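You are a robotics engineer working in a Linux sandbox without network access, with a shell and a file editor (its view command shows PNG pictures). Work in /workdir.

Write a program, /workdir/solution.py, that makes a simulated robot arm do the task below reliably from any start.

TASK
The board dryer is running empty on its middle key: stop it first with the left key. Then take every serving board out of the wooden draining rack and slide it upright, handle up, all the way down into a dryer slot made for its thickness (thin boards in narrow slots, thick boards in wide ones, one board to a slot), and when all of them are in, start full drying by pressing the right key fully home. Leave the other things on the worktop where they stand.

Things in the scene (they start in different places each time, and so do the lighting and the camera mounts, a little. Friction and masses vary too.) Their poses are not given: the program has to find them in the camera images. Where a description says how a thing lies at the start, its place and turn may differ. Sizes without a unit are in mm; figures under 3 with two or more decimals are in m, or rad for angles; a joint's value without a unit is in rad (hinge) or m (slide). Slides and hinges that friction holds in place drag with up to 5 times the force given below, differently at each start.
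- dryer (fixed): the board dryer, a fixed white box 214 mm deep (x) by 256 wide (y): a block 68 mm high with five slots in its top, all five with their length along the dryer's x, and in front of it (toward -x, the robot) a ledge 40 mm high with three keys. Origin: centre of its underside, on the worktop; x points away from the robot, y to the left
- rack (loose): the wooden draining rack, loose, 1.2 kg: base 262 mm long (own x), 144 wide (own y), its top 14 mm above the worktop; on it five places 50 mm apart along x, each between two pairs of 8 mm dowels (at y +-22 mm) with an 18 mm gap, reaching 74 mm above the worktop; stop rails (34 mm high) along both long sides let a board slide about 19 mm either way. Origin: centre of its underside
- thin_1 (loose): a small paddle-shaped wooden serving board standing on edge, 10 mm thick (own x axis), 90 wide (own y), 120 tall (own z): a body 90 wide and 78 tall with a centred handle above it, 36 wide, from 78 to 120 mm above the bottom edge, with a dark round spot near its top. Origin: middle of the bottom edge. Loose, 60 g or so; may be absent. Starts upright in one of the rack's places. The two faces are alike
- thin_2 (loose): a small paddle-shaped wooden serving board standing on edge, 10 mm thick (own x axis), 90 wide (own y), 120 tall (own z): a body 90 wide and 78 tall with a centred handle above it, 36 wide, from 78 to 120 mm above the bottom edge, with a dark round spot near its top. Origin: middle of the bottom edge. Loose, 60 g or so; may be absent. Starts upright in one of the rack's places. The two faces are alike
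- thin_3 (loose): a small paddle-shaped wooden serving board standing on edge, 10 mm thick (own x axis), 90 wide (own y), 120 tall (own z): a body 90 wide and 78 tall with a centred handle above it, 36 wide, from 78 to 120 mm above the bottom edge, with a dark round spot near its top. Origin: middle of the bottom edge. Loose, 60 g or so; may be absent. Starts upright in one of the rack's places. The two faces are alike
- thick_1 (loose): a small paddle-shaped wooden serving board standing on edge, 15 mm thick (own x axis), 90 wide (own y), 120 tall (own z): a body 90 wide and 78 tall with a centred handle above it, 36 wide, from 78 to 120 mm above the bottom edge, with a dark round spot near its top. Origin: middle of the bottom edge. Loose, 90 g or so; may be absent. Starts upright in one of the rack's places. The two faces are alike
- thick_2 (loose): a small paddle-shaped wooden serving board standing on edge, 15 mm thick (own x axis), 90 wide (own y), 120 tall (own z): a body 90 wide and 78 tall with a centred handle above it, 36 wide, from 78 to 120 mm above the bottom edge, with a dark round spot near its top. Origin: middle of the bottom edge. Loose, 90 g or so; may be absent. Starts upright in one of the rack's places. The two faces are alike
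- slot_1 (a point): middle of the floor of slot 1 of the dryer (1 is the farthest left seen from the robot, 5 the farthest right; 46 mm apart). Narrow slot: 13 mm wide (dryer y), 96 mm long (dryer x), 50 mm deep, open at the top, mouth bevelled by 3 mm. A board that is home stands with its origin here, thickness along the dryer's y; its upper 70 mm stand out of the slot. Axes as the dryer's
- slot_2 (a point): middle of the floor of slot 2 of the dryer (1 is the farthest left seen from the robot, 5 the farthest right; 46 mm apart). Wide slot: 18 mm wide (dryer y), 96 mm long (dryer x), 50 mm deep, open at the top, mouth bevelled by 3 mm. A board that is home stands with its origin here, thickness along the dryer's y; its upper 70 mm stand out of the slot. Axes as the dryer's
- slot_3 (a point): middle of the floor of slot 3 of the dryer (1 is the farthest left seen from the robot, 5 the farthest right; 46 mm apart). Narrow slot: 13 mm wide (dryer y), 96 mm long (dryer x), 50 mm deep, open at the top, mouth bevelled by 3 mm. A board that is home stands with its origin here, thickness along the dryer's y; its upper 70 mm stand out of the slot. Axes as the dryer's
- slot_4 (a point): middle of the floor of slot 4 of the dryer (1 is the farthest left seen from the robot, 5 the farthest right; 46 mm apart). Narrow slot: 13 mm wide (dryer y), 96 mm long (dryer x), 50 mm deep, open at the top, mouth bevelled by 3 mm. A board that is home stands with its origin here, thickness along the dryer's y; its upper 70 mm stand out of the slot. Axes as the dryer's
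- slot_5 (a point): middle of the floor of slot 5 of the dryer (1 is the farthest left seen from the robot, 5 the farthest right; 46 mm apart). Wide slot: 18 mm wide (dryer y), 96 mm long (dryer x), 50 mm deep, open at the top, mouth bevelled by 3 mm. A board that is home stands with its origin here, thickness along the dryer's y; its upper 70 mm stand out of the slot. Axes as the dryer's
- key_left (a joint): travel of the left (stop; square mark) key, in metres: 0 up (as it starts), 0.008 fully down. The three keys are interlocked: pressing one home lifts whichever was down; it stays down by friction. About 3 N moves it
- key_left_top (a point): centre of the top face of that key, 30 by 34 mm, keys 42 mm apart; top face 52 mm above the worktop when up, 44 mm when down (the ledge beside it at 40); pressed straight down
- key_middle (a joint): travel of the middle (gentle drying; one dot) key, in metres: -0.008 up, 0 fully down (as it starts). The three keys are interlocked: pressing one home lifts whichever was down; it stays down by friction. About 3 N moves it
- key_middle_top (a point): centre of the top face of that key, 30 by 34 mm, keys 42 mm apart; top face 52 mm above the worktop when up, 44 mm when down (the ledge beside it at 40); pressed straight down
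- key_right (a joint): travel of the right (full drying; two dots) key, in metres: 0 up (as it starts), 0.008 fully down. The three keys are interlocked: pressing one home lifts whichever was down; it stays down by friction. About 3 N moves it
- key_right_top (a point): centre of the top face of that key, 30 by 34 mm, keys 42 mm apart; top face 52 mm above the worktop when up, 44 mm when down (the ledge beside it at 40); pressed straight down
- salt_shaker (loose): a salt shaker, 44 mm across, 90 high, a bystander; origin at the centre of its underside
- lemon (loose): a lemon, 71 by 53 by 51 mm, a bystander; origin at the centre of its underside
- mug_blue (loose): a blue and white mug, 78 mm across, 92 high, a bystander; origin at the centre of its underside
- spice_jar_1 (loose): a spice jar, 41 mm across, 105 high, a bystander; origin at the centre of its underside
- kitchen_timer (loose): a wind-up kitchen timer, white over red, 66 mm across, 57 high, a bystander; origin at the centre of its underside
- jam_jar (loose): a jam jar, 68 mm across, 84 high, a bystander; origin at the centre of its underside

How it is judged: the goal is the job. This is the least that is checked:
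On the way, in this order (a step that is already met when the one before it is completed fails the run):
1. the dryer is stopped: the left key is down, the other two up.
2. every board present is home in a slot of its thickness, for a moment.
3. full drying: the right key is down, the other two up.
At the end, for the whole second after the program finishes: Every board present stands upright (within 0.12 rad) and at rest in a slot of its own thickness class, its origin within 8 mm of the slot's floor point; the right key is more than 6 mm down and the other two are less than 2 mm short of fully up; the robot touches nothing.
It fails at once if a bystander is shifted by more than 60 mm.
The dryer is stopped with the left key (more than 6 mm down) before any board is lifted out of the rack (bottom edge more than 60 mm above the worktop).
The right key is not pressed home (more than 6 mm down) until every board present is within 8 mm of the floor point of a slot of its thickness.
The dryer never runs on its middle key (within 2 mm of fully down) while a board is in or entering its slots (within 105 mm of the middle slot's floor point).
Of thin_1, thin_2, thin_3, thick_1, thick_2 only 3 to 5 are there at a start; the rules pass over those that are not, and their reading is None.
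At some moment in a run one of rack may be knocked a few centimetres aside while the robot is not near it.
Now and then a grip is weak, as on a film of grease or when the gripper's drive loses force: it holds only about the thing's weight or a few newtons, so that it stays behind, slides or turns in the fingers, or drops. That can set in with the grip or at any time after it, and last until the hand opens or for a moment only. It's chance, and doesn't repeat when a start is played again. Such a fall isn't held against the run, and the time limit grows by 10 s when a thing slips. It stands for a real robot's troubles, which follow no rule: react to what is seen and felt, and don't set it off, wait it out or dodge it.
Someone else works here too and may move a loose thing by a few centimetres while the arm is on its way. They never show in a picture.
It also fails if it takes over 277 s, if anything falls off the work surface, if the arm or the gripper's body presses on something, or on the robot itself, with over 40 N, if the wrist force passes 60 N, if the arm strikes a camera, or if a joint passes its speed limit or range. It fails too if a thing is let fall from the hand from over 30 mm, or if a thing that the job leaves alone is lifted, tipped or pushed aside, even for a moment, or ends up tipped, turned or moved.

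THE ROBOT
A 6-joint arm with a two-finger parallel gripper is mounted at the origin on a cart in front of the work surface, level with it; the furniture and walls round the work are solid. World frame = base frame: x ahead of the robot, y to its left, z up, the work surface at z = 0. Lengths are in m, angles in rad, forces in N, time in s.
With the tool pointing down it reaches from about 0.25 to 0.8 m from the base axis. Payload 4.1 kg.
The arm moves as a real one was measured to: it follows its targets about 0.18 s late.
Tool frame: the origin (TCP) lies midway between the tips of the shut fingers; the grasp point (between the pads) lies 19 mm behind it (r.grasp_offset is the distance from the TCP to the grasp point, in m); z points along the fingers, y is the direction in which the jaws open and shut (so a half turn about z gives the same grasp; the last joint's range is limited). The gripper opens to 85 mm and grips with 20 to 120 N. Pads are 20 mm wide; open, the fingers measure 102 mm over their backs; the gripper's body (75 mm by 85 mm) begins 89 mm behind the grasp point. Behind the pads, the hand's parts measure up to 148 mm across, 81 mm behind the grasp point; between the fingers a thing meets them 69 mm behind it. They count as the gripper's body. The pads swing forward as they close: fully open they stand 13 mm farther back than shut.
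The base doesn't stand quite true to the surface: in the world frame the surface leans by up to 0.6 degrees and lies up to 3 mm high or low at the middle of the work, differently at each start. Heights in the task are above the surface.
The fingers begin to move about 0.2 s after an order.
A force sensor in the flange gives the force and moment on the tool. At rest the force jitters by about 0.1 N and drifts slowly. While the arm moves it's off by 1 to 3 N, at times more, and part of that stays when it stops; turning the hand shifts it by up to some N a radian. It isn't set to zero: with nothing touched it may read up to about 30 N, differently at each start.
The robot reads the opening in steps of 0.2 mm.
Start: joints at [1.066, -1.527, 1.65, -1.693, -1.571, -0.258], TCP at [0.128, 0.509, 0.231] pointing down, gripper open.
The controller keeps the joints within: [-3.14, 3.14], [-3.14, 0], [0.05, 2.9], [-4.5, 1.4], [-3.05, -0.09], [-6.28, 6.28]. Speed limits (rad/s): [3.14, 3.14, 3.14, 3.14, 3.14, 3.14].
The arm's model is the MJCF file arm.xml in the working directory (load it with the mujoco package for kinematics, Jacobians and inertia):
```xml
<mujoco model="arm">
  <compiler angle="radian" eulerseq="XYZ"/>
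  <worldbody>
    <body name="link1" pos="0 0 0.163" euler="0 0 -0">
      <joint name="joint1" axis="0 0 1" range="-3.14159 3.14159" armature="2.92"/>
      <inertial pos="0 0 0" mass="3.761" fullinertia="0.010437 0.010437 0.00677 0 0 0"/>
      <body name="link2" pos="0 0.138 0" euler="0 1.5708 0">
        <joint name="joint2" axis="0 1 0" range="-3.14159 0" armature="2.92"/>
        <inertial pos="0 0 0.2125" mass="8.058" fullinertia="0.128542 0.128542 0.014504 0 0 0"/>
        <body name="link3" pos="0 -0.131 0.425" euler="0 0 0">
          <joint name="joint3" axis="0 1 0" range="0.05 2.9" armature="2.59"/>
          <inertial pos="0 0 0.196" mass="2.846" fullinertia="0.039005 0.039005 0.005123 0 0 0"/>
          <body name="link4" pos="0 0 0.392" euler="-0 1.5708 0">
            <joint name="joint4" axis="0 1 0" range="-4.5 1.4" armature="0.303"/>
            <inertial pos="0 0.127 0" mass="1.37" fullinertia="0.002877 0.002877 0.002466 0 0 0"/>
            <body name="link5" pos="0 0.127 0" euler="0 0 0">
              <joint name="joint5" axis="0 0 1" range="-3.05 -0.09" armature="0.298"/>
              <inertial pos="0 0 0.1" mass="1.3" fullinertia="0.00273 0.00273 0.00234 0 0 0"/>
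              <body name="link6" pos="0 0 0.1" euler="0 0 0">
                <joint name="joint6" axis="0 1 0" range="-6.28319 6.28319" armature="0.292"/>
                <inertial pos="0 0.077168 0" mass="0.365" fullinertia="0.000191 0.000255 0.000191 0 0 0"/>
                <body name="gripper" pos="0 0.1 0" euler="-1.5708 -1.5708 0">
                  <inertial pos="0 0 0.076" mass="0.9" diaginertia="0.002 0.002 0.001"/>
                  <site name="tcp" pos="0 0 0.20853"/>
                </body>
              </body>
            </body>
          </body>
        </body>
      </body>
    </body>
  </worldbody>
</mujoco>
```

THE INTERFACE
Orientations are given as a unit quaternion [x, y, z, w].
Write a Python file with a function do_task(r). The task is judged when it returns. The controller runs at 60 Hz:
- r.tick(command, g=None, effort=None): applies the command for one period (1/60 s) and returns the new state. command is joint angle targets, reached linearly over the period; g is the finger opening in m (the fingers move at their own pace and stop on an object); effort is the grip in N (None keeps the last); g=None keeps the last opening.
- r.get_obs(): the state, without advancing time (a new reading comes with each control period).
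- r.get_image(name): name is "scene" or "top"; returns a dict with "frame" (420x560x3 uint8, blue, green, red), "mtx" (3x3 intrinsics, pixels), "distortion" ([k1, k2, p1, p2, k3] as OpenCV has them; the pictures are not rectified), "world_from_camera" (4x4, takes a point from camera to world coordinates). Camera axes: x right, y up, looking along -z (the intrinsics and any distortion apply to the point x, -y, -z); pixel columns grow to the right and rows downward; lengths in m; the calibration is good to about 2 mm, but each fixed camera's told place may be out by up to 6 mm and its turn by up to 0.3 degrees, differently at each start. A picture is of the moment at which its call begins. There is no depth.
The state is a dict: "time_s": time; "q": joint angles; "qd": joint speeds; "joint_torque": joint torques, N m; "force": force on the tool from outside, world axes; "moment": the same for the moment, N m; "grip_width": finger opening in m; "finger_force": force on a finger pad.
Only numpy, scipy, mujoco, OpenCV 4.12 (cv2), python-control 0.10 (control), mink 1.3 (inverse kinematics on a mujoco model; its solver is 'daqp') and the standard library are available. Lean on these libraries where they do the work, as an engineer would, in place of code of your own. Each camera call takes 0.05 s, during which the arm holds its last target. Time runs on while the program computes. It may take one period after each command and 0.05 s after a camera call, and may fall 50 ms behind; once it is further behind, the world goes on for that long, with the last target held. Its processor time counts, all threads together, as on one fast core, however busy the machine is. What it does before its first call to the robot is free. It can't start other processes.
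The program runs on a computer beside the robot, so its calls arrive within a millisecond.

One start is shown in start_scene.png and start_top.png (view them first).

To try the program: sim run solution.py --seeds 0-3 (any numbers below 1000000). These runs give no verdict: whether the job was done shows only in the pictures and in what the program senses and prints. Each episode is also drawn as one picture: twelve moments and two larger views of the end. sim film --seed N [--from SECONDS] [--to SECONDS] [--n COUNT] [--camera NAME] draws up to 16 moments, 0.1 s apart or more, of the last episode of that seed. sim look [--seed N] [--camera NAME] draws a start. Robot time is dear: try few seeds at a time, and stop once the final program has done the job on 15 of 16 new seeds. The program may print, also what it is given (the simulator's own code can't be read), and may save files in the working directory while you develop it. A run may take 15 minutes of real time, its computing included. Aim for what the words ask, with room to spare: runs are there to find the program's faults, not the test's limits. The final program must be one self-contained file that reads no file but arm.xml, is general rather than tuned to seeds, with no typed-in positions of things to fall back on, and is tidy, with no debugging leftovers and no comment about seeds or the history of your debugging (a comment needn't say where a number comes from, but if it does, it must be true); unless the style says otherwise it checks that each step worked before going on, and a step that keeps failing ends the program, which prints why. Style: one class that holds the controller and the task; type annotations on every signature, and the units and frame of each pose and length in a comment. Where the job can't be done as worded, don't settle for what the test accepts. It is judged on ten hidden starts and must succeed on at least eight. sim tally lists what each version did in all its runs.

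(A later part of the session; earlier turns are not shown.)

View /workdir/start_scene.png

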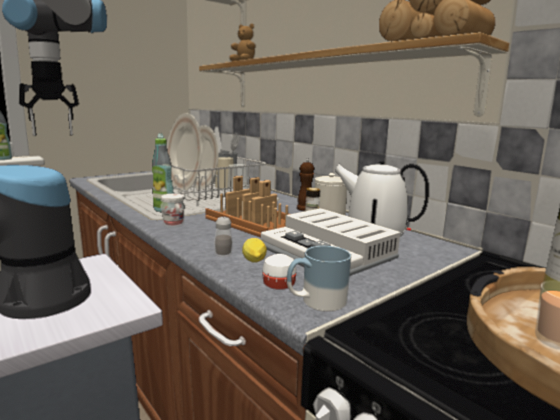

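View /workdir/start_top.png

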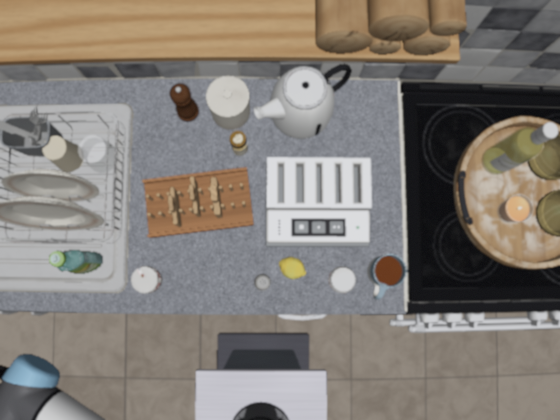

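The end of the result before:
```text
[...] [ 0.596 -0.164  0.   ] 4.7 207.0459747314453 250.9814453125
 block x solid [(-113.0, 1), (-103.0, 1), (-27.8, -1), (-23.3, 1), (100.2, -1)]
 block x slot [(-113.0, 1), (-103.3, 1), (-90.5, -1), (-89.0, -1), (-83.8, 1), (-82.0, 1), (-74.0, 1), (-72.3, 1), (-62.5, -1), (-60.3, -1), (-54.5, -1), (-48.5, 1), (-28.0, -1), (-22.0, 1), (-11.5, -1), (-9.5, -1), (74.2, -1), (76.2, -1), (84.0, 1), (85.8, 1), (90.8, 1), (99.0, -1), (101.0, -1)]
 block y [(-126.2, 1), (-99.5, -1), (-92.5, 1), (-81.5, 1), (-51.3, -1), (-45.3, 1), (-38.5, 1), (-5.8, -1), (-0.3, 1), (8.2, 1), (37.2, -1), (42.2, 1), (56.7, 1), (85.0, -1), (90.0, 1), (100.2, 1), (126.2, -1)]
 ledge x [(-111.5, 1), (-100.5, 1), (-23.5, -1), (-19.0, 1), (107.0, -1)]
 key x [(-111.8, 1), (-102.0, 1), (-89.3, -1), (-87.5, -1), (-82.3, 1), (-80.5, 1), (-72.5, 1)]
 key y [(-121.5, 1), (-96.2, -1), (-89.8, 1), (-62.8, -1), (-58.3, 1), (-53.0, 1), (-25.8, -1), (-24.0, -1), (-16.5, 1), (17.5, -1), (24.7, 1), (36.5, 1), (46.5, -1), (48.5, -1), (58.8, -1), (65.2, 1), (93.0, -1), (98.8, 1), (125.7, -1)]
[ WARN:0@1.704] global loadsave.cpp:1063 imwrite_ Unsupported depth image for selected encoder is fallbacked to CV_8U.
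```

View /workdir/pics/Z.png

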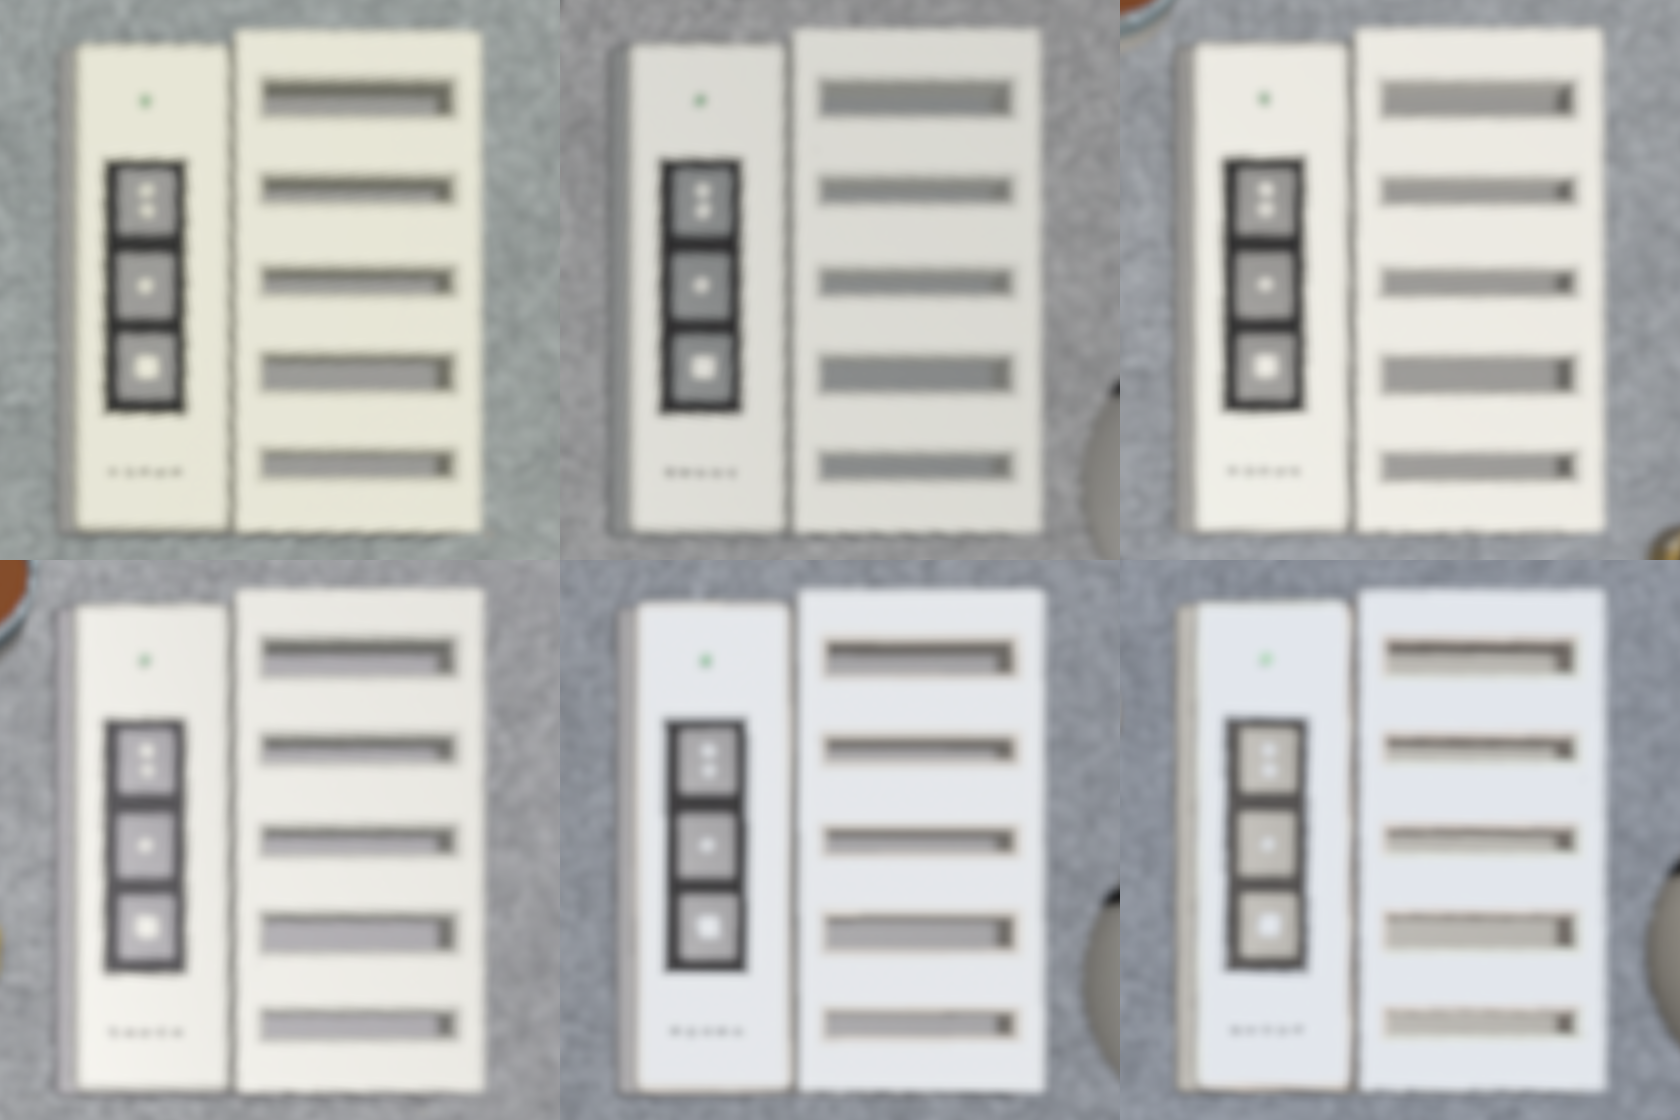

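```bash
cd /workdir; python - <<'E'
import pickle,glob,cv2,numpy as np
d=pickle.load(open(sorted(glob.glob('data/g*.pkl'))[1],'rb'))
cv2.imwrite('pics/Z.png',np.hstack([cv2.resize(d[n][0]['frame'],None,fx=1.8,fy=1.8,interpolation=cv2.INTER_CUBIC) for n in ('top','scene')]))
import mujoco
m=mujoco.MjModel.from_xml_path('arm.xml');D=mujoco.MjData(m);D.qpos[:]=[1.066, -1.527, 1.65, -1.693, -1.571, -0.258];mujoco.mj_forward(m,D);print(D.site_xpos,D.site_xmat.reshape(3,3).round(3),D.xpos)
E
```

View /workdir/pics/Z.png

```text
[[0.12816229 0.50888867 0.23088619]] [[ 0.244  0.97  -0.   ]
 [ 0.97  -0.244 -0.001]
 [-0.001 -0.    -1.   ]] [[ 0.          0.          0.        ]
 [ 0.          0.          0.163     ]
 [-0.12078767  0.06674083  0.163     ]
 [ 0.00287297  0.0196734   0.5875924 ]
 [ 0.19102323  0.3601881   0.53949645]
 [ 0.07986356  0.421609    0.53949645]
 [ 0.12822646  0.50913628  0.53941609]
 [ 0.12820542  0.50905608  0.43941612]]
```

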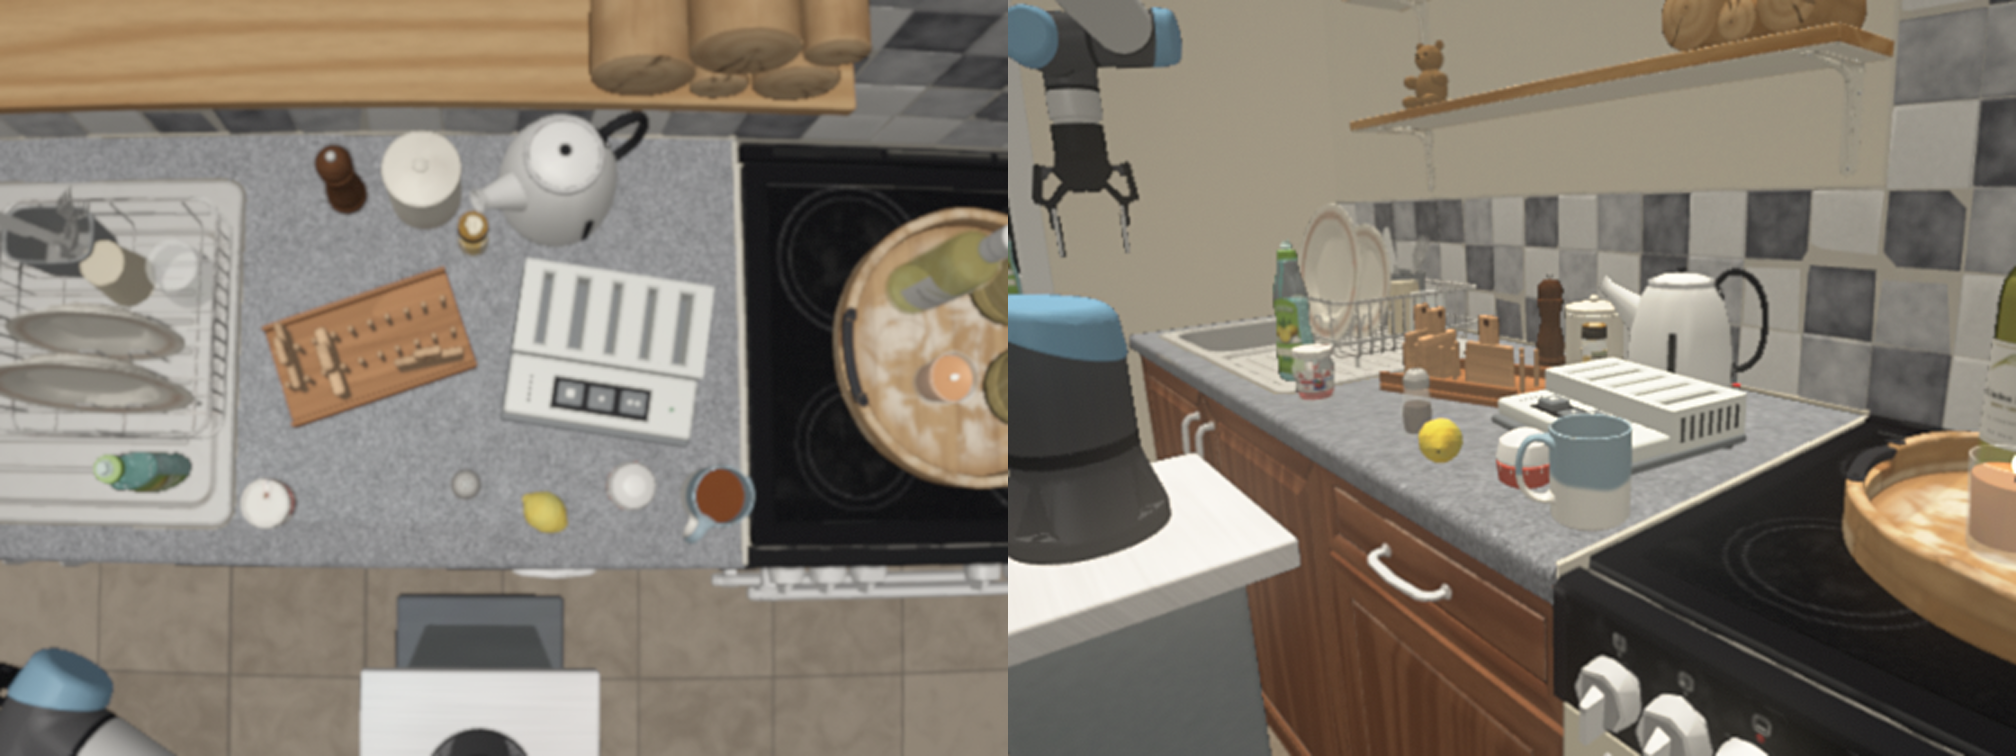

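```bash
cd /workdir; python - <<'E'
import pickle,glob,cv2,numpy as np
d=pickle.load(open(sorted(glob.glob('data/g*.pkl'))[1],'rb'))
def ray(n,u,v):
    im=d[n][0]; p=cv2.undistortPoints(np.array([[[u/1.8,v/1.8]]]),im['mtx'],np.array(im['distortion']))[0,0]
    T=im['world_from_camera']; w=T[:3,:3]@[p[0],-p[1],-1]; return T[:3,3],w/np.linalg.norm(w)
def tri(a,b):
    (o1,d1),(o2,d2)=ray('top',*a),ray('scene',b[0]-1008,b[1]); t=np.linalg.lstsq(np.c_[d1,-d2],o2-o1,rcond=None)[0]; print((o1+t[0]*d1).round(3),(o2+t[1]*d2).round(3))
tri((855,108),(1838,24));tri((566,150),(1682,270));tri((475,200),(1605,280));tri((333,155),(1551,277));tri((107,470),(1287,243));tri((420,166),(1595,298)); tri((690,440),(1668,440))
E
```

```text
[ 0.747 -0.351  0.487] [ 0.748 -0.354  0.488]
[ 0.803 -0.102  0.195] [ 0.805 -0.105  0.195]
[0.745 0.008 0.177] [0.751 0.002 0.179]
[0.806 0.185 0.168] [0.807 0.184 0.168]
[0.413 0.422 0.251] [0.415 0.421 0.25 ]
[0.802 0.078 0.138] [0.805 0.074 0.139]
[ 0.46  -0.276  0.044] [ 0.497 -0.318  0.055]
```

```bash
cd /workdir; cat > core.py <<'E'
import numpy as np, cv2, mujoco, mink
from scipy.spatial.transform import Rotation, Slerp
from scipy.optimize import least_squares
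from scipy.ndimage import map_coordinates, gaussian_filter1d
def rotz(a): return Rotation.from_euler('z',a).as_matrix()
def project(im,P):
    T=np.linalg.inv(im['world_from_camera']); c=(P@T[:3,:3].T+T[:3,3])*[1,-1,-1]
    return cv2.projectPoints(c.reshape(-1,3),np.zeros(3),np.zeros(3),im['mtx'],np.array(im['distortion']))[0].reshape(P.shape[:-1]+(2,))
def rect(im,img,o,ex,ey,size):
    T=np.linalg.inv(im['world_from_camera']); F=np.diag([1,-1,-1.])
    H=F@np.column_stack([T[:3,:3]@ex,T[:3,:3]@ey,T[:3,:3]@o+T[:3,3]])
    mx,my=cv2.initUndistortRectifyMap(im['mtx'],np.array(im['distortion']),np.linalg.inv(H),np.eye(3),size,cv2.CV_32FC1)
    return cv2.remap(img,mx,my,cv2.INTER_LINEAR)
def find_dryer(im):
    g=im['frame'].astype(np.float32).min(2); s=.004; o=np.array([.25,-.55,.055])
    V=rect(im,g,o,np.array([s,0,0]),np.array([0,s,0]),(160,275))
    u=(np.arange(91)-45)*s; X,Y=np.meshgrid(u,u); best=(-1,)
    for a in np.radians(np.arange(-60,61,3)):
        x=X*np.cos(a)+Y*np.sin(a); y=-X*np.sin(a)+Y*np.cos(a)
        t=np.full(X.shape,.6,np.float32); t[(x>-.139)&(x<.062)&(abs(y)<.126)]=1
        t[(abs(x+.104)<.02)&(abs(y)<.063)]=.4
        t[(abs(x)<.048)&(abs(y)<.1)&(abs((y+.023)%.046-.023)<.008)]=.6
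        m=((x>-.155)&(x<.075)&(abs(y)<.14)).astype(np.float32)
        R=np.nan_to_num(cv2.matchTemplate(V,t,cv2.TM_CCOEFF_NORMED,mask=m),posinf=0); _,v,_,l=cv2.minMaxLoc(R)
        if v>best[0]: best=(v,o[0]+(l[0]+45)*s,o[1]+(l[1]+45)*s,a)
    p=np.array(best[1:])
    pts=[];nrm=[]
    for t in np.linspace(-1,1,25):
        for P,n in (((.0615,.115*t,.068),(1,0,0)),((.052*t,.126,.068),(0,1,0)),((.052*t,-.126,.068),(0,-1,0)),((-.139,.115*t,.04),(-1,0,0)),((-.1+.03*t,.126,.04),(0,1,0)),((-.1+.03*t,-.126,.04),(0,-1,0))):
            pts.append(P);nrm.append(n)
    pts=np.array(pts);nrm=np.array(nrm,float); d=np.arange(-.008,.0081,.00025)
    for it in range(3):
        R=rotz(p[2]); W=(pts[:,None]+nrm[:,None]*d[None,:,None])@R.T+[p[0],p[1],0]
        uv=project(im,W); pr=map_coordinates(g,[uv[...,1],uv[...,0]],order=3)
        off=d[np.argmin(gaussian_filter1d(pr,3,order=1,axis=1,mode='nearest'),1)]
        A=np.c_[nrm[:,:2],pts[:,0]*nrm[:,1]-pts[:,1]*nrm[:,0],abs(nrm[:,1]),nrm[:,0]<0]
        f=least_squares(lambda z:A@z-off,np.zeros(5),loss='soft_l1',f_scale=.0005)
        p+=np.r_[R[:2,:2]@f.x[:2],f.x[2]]
    return p,best[0],f.x[3:],np.std(f.fun)
class Arm:
    def __init__(s,r):
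        s.r=r; s.m=mujoco.MjModel.from_xml_path('arm.xml'); s.d=mujoco.MjData(s.m); s.o=r.get_obs()
        s.c=mink.Configuration(s.m,s.o['q']); s.t=mink.FrameTask('tcp','site',1.,.3,lm_damping=0); s.lim=[mink.ConfigurationLimit(s.m)]
        s.p,s.R=s.fk(s.o['q']); s.log=[]
    def fk(s,q):
        s.d.qpos[:]=q; mujoco.mj_kinematics(s.m,s.d); return s.d.site_xpos[0].copy(),s.d.site_xmat[0].reshape(3,3).copy()
    def step(s,p,R,g=None,e=None):
        s.p,s.R=p,R
        s.t.set_target(mink.SE3.from_rotation_and_translation(mink.SO3.from_matrix(R),p))
        for _ in range(2): s.c.integrate_inplace(mink.solve_ik(s.c,[s.t],1.,'daqp',1e-9,limits=s.lim),1.)
        s.o=s.r.tick(s.c.q,g,e); s.log.append(np.r_[s.o['time_s'],p,s.fk(s.o['q'])[0],s.o['force'],s.o['moment'],s.o['grip_width'],s.o['finger_force']])
    def wait(s,T,g=None,e=None):
        for _ in range(int(T*60)): s.step(s.p,s.R,g,e)
    def move(s,p,R=None,v=.3):
        R=s.R if R is None else R; p0,R0=s.p,s.R; w=Rotation.from_matrix(R@R0.T).as_rotvec(); L=np.linalg.norm(p-p0)
        n=int(60*max(L/v,np.linalg.norm(w)/1.,np.sqrt(L*5.8/1.5),.2))
        for i in range(1,n+1):
            u=i/n;u=u**3*(10-15*u+6*u*u); s.step(p0+u*(p-p0),Rotation.from_rotvec(u*w).as_matrix()@R0)
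    def touch(s,d,L,v=.01,F=4):
        s.wait(.45); f0=np.mean([l[7:10] for l in s.log[-8:]],0); p0=s.p; i0=len(s.log); hit=None
        for i in range(int(L/v*60)):
            s.step(p0+d*v*(i+1)/60,s.R)
            if -(s.o['force']-f0)@d>F: hit=s.fk(s.o['q'])[0]; break
        if hit is None: print('no hit'); return s.p
        i1=len(s.log); s.step(hit-d*.001,s.R); s.wait(.4)
        l=np.array(s.log[i1-8:]); print('  F',(-(l[:,7:10]-f0)@d).round(0)[::2],'\n  x',((l[:,4:7]-hit)@d*1e3).round(2)[::2], 'noise',abs(np.array(s.log[i0:i1-10])[:,7:10]-f0).max(0).round(1))
        return hit
def down(a): # jaw direction a
    y=np.array([np.cos(a),np.sin(a),0]);z=np.array([0,0,-1.]); return np.c_[np.cross(y,z),y,z]
E
python - <<'E'
import sys;sys.path.insert(0,'/workdir')
from core import *
import pickle,glob,time
for f in sorted(glob.glob('/workdir/data/g*.pkl')):
    t=time.time();print(find_dryer(pickle.load(open(f,'rb'))['top'][0]),time.time()-t)
E
cat core.py > exp1.py; cat >> exp1.py <<'E'
def do_task(r):
    import pickle
    a=Arm(r); p,*_=find_dryer(r.get_image('top')); print(p); D=rotz(p[2]); o=np.array([p[0],p[1],0]); W=lambda *v:o+D@np.array(v); L=lambda w:(D.T@(w-o)*1e3).round(2)
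    R=down(p[2]-np.pi/2); ex,ey,ez=D.T
    a.wait(.05,0.,40); a.move(np.array([.27,.15,.27]),R); a.wait(.4)
    ims=[(r.get_image('top'),r.get_image('scene'))]
    a.move(W(0,.11,.2))
    for x,y in((0,.113),(0,-.113),(-.104,-.095),(-.104,.095)):
        a.move(W(x,y,.085)); a.move(W(x,y,.078 if x==0 else .05)); print('z',x,y,L(h:=a.touch(-ez,.03))); a.move(W(x,y,.085))
    z=h[2]
    a.move(W(-.104,.095,z+.004)); print('key left side',L(a.touch(-ey,.04))); a.move(W(-.104,.095,z+.004))
    a.move(W(-.104,.095,z+.015)); print('front',L(a.touch(ex,.05))); a.move(W(-.104,.095,z+.04))
    a.move(W(-.104,-.095,z+.04));a.move(W(-.104,-.095,z+.004)); print('key right side',L(a.touch(ey,.04))); a.move(W(-.104,-.095,z+.004))
    a.move(W(-.104,-.095,z+.015)); print('front',L(a.touch(ex,.05))); a.move(W(-.104,-.095,z+.05))
    a.move(W(.0,-.155,z+.05));a.move(W(.0,-.155,z+.015)); print('block right',L(a.touch(ey,.04))); a.move(W(0,-.155,z+.05))
    a.move(W(.095,-.11,z+.05));a.move(W(.095,-.11,z+.015)); print('block back',L(a.touch(-ex,.04))); a.move(W(.095,-.11,z+.05))
    a.move(W(0,.155,z+.05));a.move(W(.0,.155,z+.015)); print('block left',L(a.touch(-ey,.04))); a.move(W(0,.155,z+.05))
    a.move(W(-.15,.042,z+.05));a.move(W(-.15,.042,z+.004)); print('key front',L(a.touch(ex,.04))); a.move(W(-.15,.042,z+.05))
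    a.move(W(-.104,.042,z+.05));a.move(W(-.104,.042,z+.018));print('key',L(a.touch(-ez,.025,F=22)), z); a.move(W(-.104,.042,.2));a.wait(.4)
    ims.append((r.get_image('top'),r.get_image('scene')))
    pickle.dump((np.array(a.log),ims),open('data/exp1.pkl','wb'))
E
sim run exp1.py --seeds 1
```

```text
(array([ 0.60663043, -0.11976354,  0.13280062]), 0.8269280791282654, array([-0.0016717 ,  0.00035439]), np.float64(0.0007671117992818524)) 0.5245845317840576
(array([ 0.62068214, -0.17302836, -0.15325804]), 0.8323833346366882, array([-0.00102925,  0.00230979]), np.float64(0.0007570575262408825)) 0.5056827068328857
(array([ 0.60994001, -0.12579122,  0.0271954 ]), 0.8114948868751526, array([-0.00098557,  0.00241085]), np.float64(0.0010705374423118637)) 0.5097825527191162
(array([ 0.59461239, -0.18350529, -0.10620202]), 0.7901784181594849, array([-0.00116841,  0.00078071]), np.float64(0.0010200939106909557)) 0.45628857612609863
(array([ 0.6235084 , -0.15513013, -0.04641565]), 0.8108497262001038, array([-0.00062463,  0.0012403 ]), np.float64(0.00039063449115452124)) 0.5120899677276611
(array([ 0.62458041, -0.14238009, -0.06958504]), 0.7581596374511719, array([-0.00105141,  0.00144656]), np.float64(0.0005181520143797396)) 0.4622814655303955
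(array([ 0.61324678, -0.16531422, -0.03639831]), 0.8088764548301697, array([-0.00063434,  0.00158264]), np.float64(0.0006013302094079855)) 0.4586524963378906
(array([ 0.61625726, -0.13939297, -0.08237571]), 0.8076333403587341, array([-0.00050311,  0.00235149]), np.float64(0.0005360488406301037)) 0.5322027206420898
(array([ 0.6211435 , -0.10343885,  0.20582595]), 0.7720749378204346, array([-0.00061768,  0.00150822]), np.float64(0.0009389994757881795)) 0.5116608142852783
(array([ 0.63527257, -0.16067683,  0.07986418]), 0.7431644201278687, array([-0.00050039,  0.0012773 ]), np.float64(0.0006494986260616815)) 0.4951491355895996
seed 1: ran (62.98 s, 0.23 s of it while the program computed)
  peaks (forces smoothed over 0.04 s; joint_speed as a share of its limit): {'wrist_N': 31.56, 'joint_speed': 0.48}; upsets: ['rack knocked at 39.3 s']
  printed:
    [ 0.60661358 -0.11975801  0.13275756]
      F [ 1.  1.  1.  1. 10. 13.  7.  1.  1.  1.  1.  1.  0.  0.  1.  1.  1.] 
      x [-1.17 -0.84 -0.51 -0.17  0.08  0.11  0.01 -0.07 -0.18 -0.35 -0.51 -0.64
     -0.74 -0.82 -0.87 -0.91 -0.94] noise [0.9 1.  1.6]
    z 0 0.113 [  0.   113.    67.59]
      F [ 0. -0. -1. -0.  7. 11.  5.  1. -0. -0. -0.  0. -0. -0. -0. -0.  0.] 
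      x [-1.14 -0.81 -0.48 -0.14  0.02  0.06 -0.04 -0.12 -0.22 -0.36 -0.51 -0.64
     -0.75 -0.82 -0.88 -0.91 -0.94] noise [1.1 0.8 0.9]
    z 0 -0.113 [ 1.0000e-02 -1.1302e+02  6.7610e+01]
      F [ 1.  1.  1.  1. 12. 17.  9.  3.  1.  1.  1.  1.  0.  0.  0.  0.  0.] 
      x [-1.14 -0.82 -0.49 -0.16  0.05  0.09 -0.   -0.1  -0.2  -0.36 -0.51 -0.64
     -0.75 -0.82 -0.88 -0.91 -0.93] noise [0.6 0.7 0.9]
    z -0.104 -0.095 [-103.99  -95.02   40.27]
      F [ 0. -0.  0.  4. 18. 23. 12.  4. -0.  0.  0.  0. -0. -0.  0.  0.  0.] 
      x [-1.1  -0.76 -0.43 -0.1   0.05  0.08 -0.02 -0.11 -0.21 -0.36 -0.51 -0.64
     -0.74 -0.81 -0.87 -0.91 -0.93] noise [0.9 0.8 0.8]
    z -0.104 0.095 [-103.96   94.97   40.16]
      F [-0. -1.  1.  3.  5.  6.  5.  3.  1. -0. -1. -1. -1. -1. -0. -0. -1.] 
      x [-0.89 -0.56 -0.24 -0.07  0.07  0.17  0.   -0.15 -0.29 -0.4  -0.49 -0.6
     -0.7  -0.79 -0.84 -0.89 -0.93] noise [1.  1.7 1.5]
    key left side [-103.99   58.37   44.13]
      F [ 0.  0.  0.  0.  7. 10.  6.  2.  0. -0.  0. -0. -0. -0.  0. -0. -0.] 
      x [-1.11 -0.77 -0.44 -0.1   0.03  0.09  0.02 -0.07 -0.15 -0.29 -0.45 -0.6
     -0.72 -0.79 -0.85 -0.9  -0.93] noise [1.2 1.5 1.1]
    front [-68.66  94.99  55.15]
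      F [ 0.  1.  2.  4.  6.  7.  6.  4.  2.  1.  0. -0. -0. -0.  0. -0.  0.] 
      x [-0.89 -0.57 -0.24 -0.07  0.06  0.18  0.03 -0.14 -0.28 -0.4  -0.49 -0.6
     -0.7  -0.79 -0.85 -0.89 -0.92] noise [1.4 1.2 1. ]
    key right side [-104.01  -73.86   44.21]
      F [ 0. -0.  0.  1.  6.  9.  6.  2.  0.  0. -0.  0.  0.  0.  0.  0.  0.] 
      x [-1.08 -0.75 -0.42 -0.09  0.04  0.1   0.01 -0.09 -0.17 -0.29 -0.45 -0.6
     -0.71 -0.8  -0.85 -0.9  -0.93] noise [1.1 1.  1.2]
    front [-68.17 -95.01  55.14]
      F [ 0. -0.  1.  4.  6.  7.  6.  4.  2.  0. -0.  0.  0.  0.  0.  0. -0.] 
      x [-0.86 -0.51 -0.2  -0.06  0.06  0.15 -0.01 -0.18 -0.31 -0.4  -0.48 -0.6
     -0.7  -0.79 -0.85 -0.9  -0.93] noise [1.3 1.  1.2]
    block right [-1.0000e-02 -1.3974e+02  5.5180e+01]
      F [1. 1. 1. 2. 7. 9. 6. 3. 1. 1. 1. 1. 1. 1. 1. 1. 1.] 
      x [-1.14 -0.8  -0.47 -0.13  0.03  0.08 -0.   -0.1  -0.16 -0.3  -0.47 -0.62
     -0.74 -0.81 -0.86 -0.9  -0.93] noise [1.9 1.  1.6]
    block back [  73.79 -110.01   55.16]
      F [ 0.  0.  0.  3.  5.  6.  5.  3.  2.  1. -0. -0. -0.  0. -0. -0. -0.] 
      x [-0.95 -0.61 -0.28 -0.07  0.06  0.15 -0.02 -0.17 -0.28 -0.38 -0.49 -0.61
     -0.72 -0.8  -0.86 -0.9  -0.93] noise [1.4 1.3 1.4]
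    block left [  0.   124.65  55.14]
      F [-0. -0. -1.  3.  6.  8.  5.  2. -0. -1. -1. -0. -1. -1. -1. -1. -1.] 
      x [-0.98 -0.65 -0.31 -0.04  0.05  0.1   0.   -0.11 -0.2  -0.29 -0.43 -0.58
     -0.69 -0.78 -0.85 -0.89 -0.92] noise [1.1 1.4 1.3]
    key front [-127.62   42.     44.11]
      F [ 7.  7.  8. 21. 28. 33. 21. 11.  4.  1.  0.  0. -0. -1. -0. -0. -1.] 
      x [-0.88 -0.54 -0.21 -0.03  0.04  0.08 -0.04 -0.17 -0.26 -0.35 -0.48 -0.6
     -0.7  -0.78 -0.85 -0.89 -0.93] noise [3.8 1.3 7.8]
    key [-103.93   41.87   43.99] 0.04015915234551018
seed 1 drawn, picture: /workdir/pics/film_11_1.png
1 run
```

View /workdir/pics/film_11_1.png

```bash
cd /workdir; python - <<'E'
import pickle,cv2,numpy as np
l,ims=pickle.load(open('data/exp1.pkl','rb'))
cv2.imwrite('pics/Z.png',np.vstack([np.hstack([cv2.resize(x['frame'],None,fx=1.7,fy=1.7,interpolation=cv2.INTER_CUBIC) for x in p]) for p in ims]))
print(l[::20][:14,[0,7,8,9,13,14]].round(4))
E
```

View /workdir/pics/Z.png

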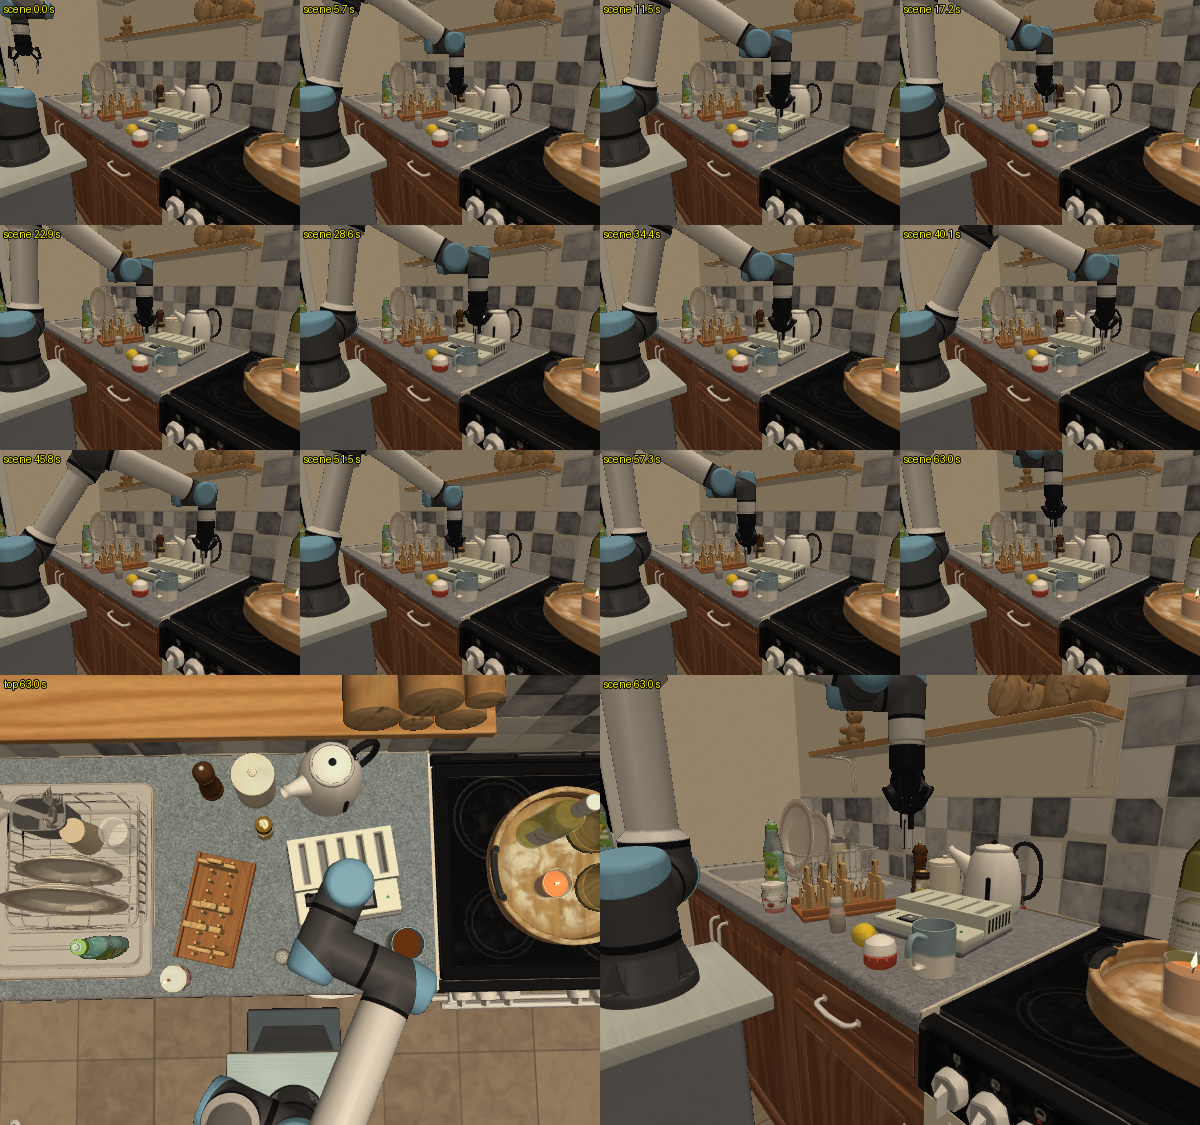

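```text
[[ 2.91700e-01  2.34140e+00 -1.62201e+01 -7.23190e+00  8.54000e-02
   0.00000e+00]
 [ 6.25000e-01  2.22480e+00 -1.38136e+01 -7.43560e+00  6.45000e-02
   0.00000e+00]
 [ 9.58300e-01  2.44630e+00 -1.56463e+01 -8.94470e+00  1.44000e-02
   0.00000e+00]
 [ 1.29170e+00 -1.05130e+00 -1.73264e+01 -4.95280e+00  0.00000e+00
   0.00000e+00]
 [ 1.62500e+00 -2.57600e+00 -1.62201e+01 -7.52190e+00  0.00000e+00
   0.00000e+00]
 [ 1.95830e+00 -2.72920e+00 -1.61116e+01 -6.94920e+00  0.00000e+00
   0.00000e+00]
 [ 2.39170e+00 -3.21670e+00 -1.46071e+01 -6.46840e+00  0.00000e+00
   0.00000e+00]
 [ 2.72500e+00 -3.62230e+00 -1.72957e+01 -6.17690e+00  0.00000e+00
   0.00000e+00]
 [ 3.05830e+00 -2.67300e+00 -1.73301e+01 -8.14980e+00  0.00000e+00
   0.00000e+00]
 [ 3.39170e+00 -1.87930e+00 -1.68738e+01 -7.23450e+00  0.00000e+00
   0.00000e+00]
 [ 3.72500e+00 -1.40940e+00 -1.50402e+01 -7.11680e+00  0.00000e+00
   0.00000e+00]
 [ 4.05830e+00 -2.00740e+00 -1.54531e+01 -8.23760e+00  0.00000e+00
   0.00000e+00]
 [ 4.39170e+00 -3.38030e+00 -1.57527e+01 -7.25370e+00  0.00000e+00
   0.00000e+00]
 [ 4.72500e+00 -2.93840e+00 -1.61861e+01 -7.23690e+00  0.00000e+00
   0.00000e+00]]
```

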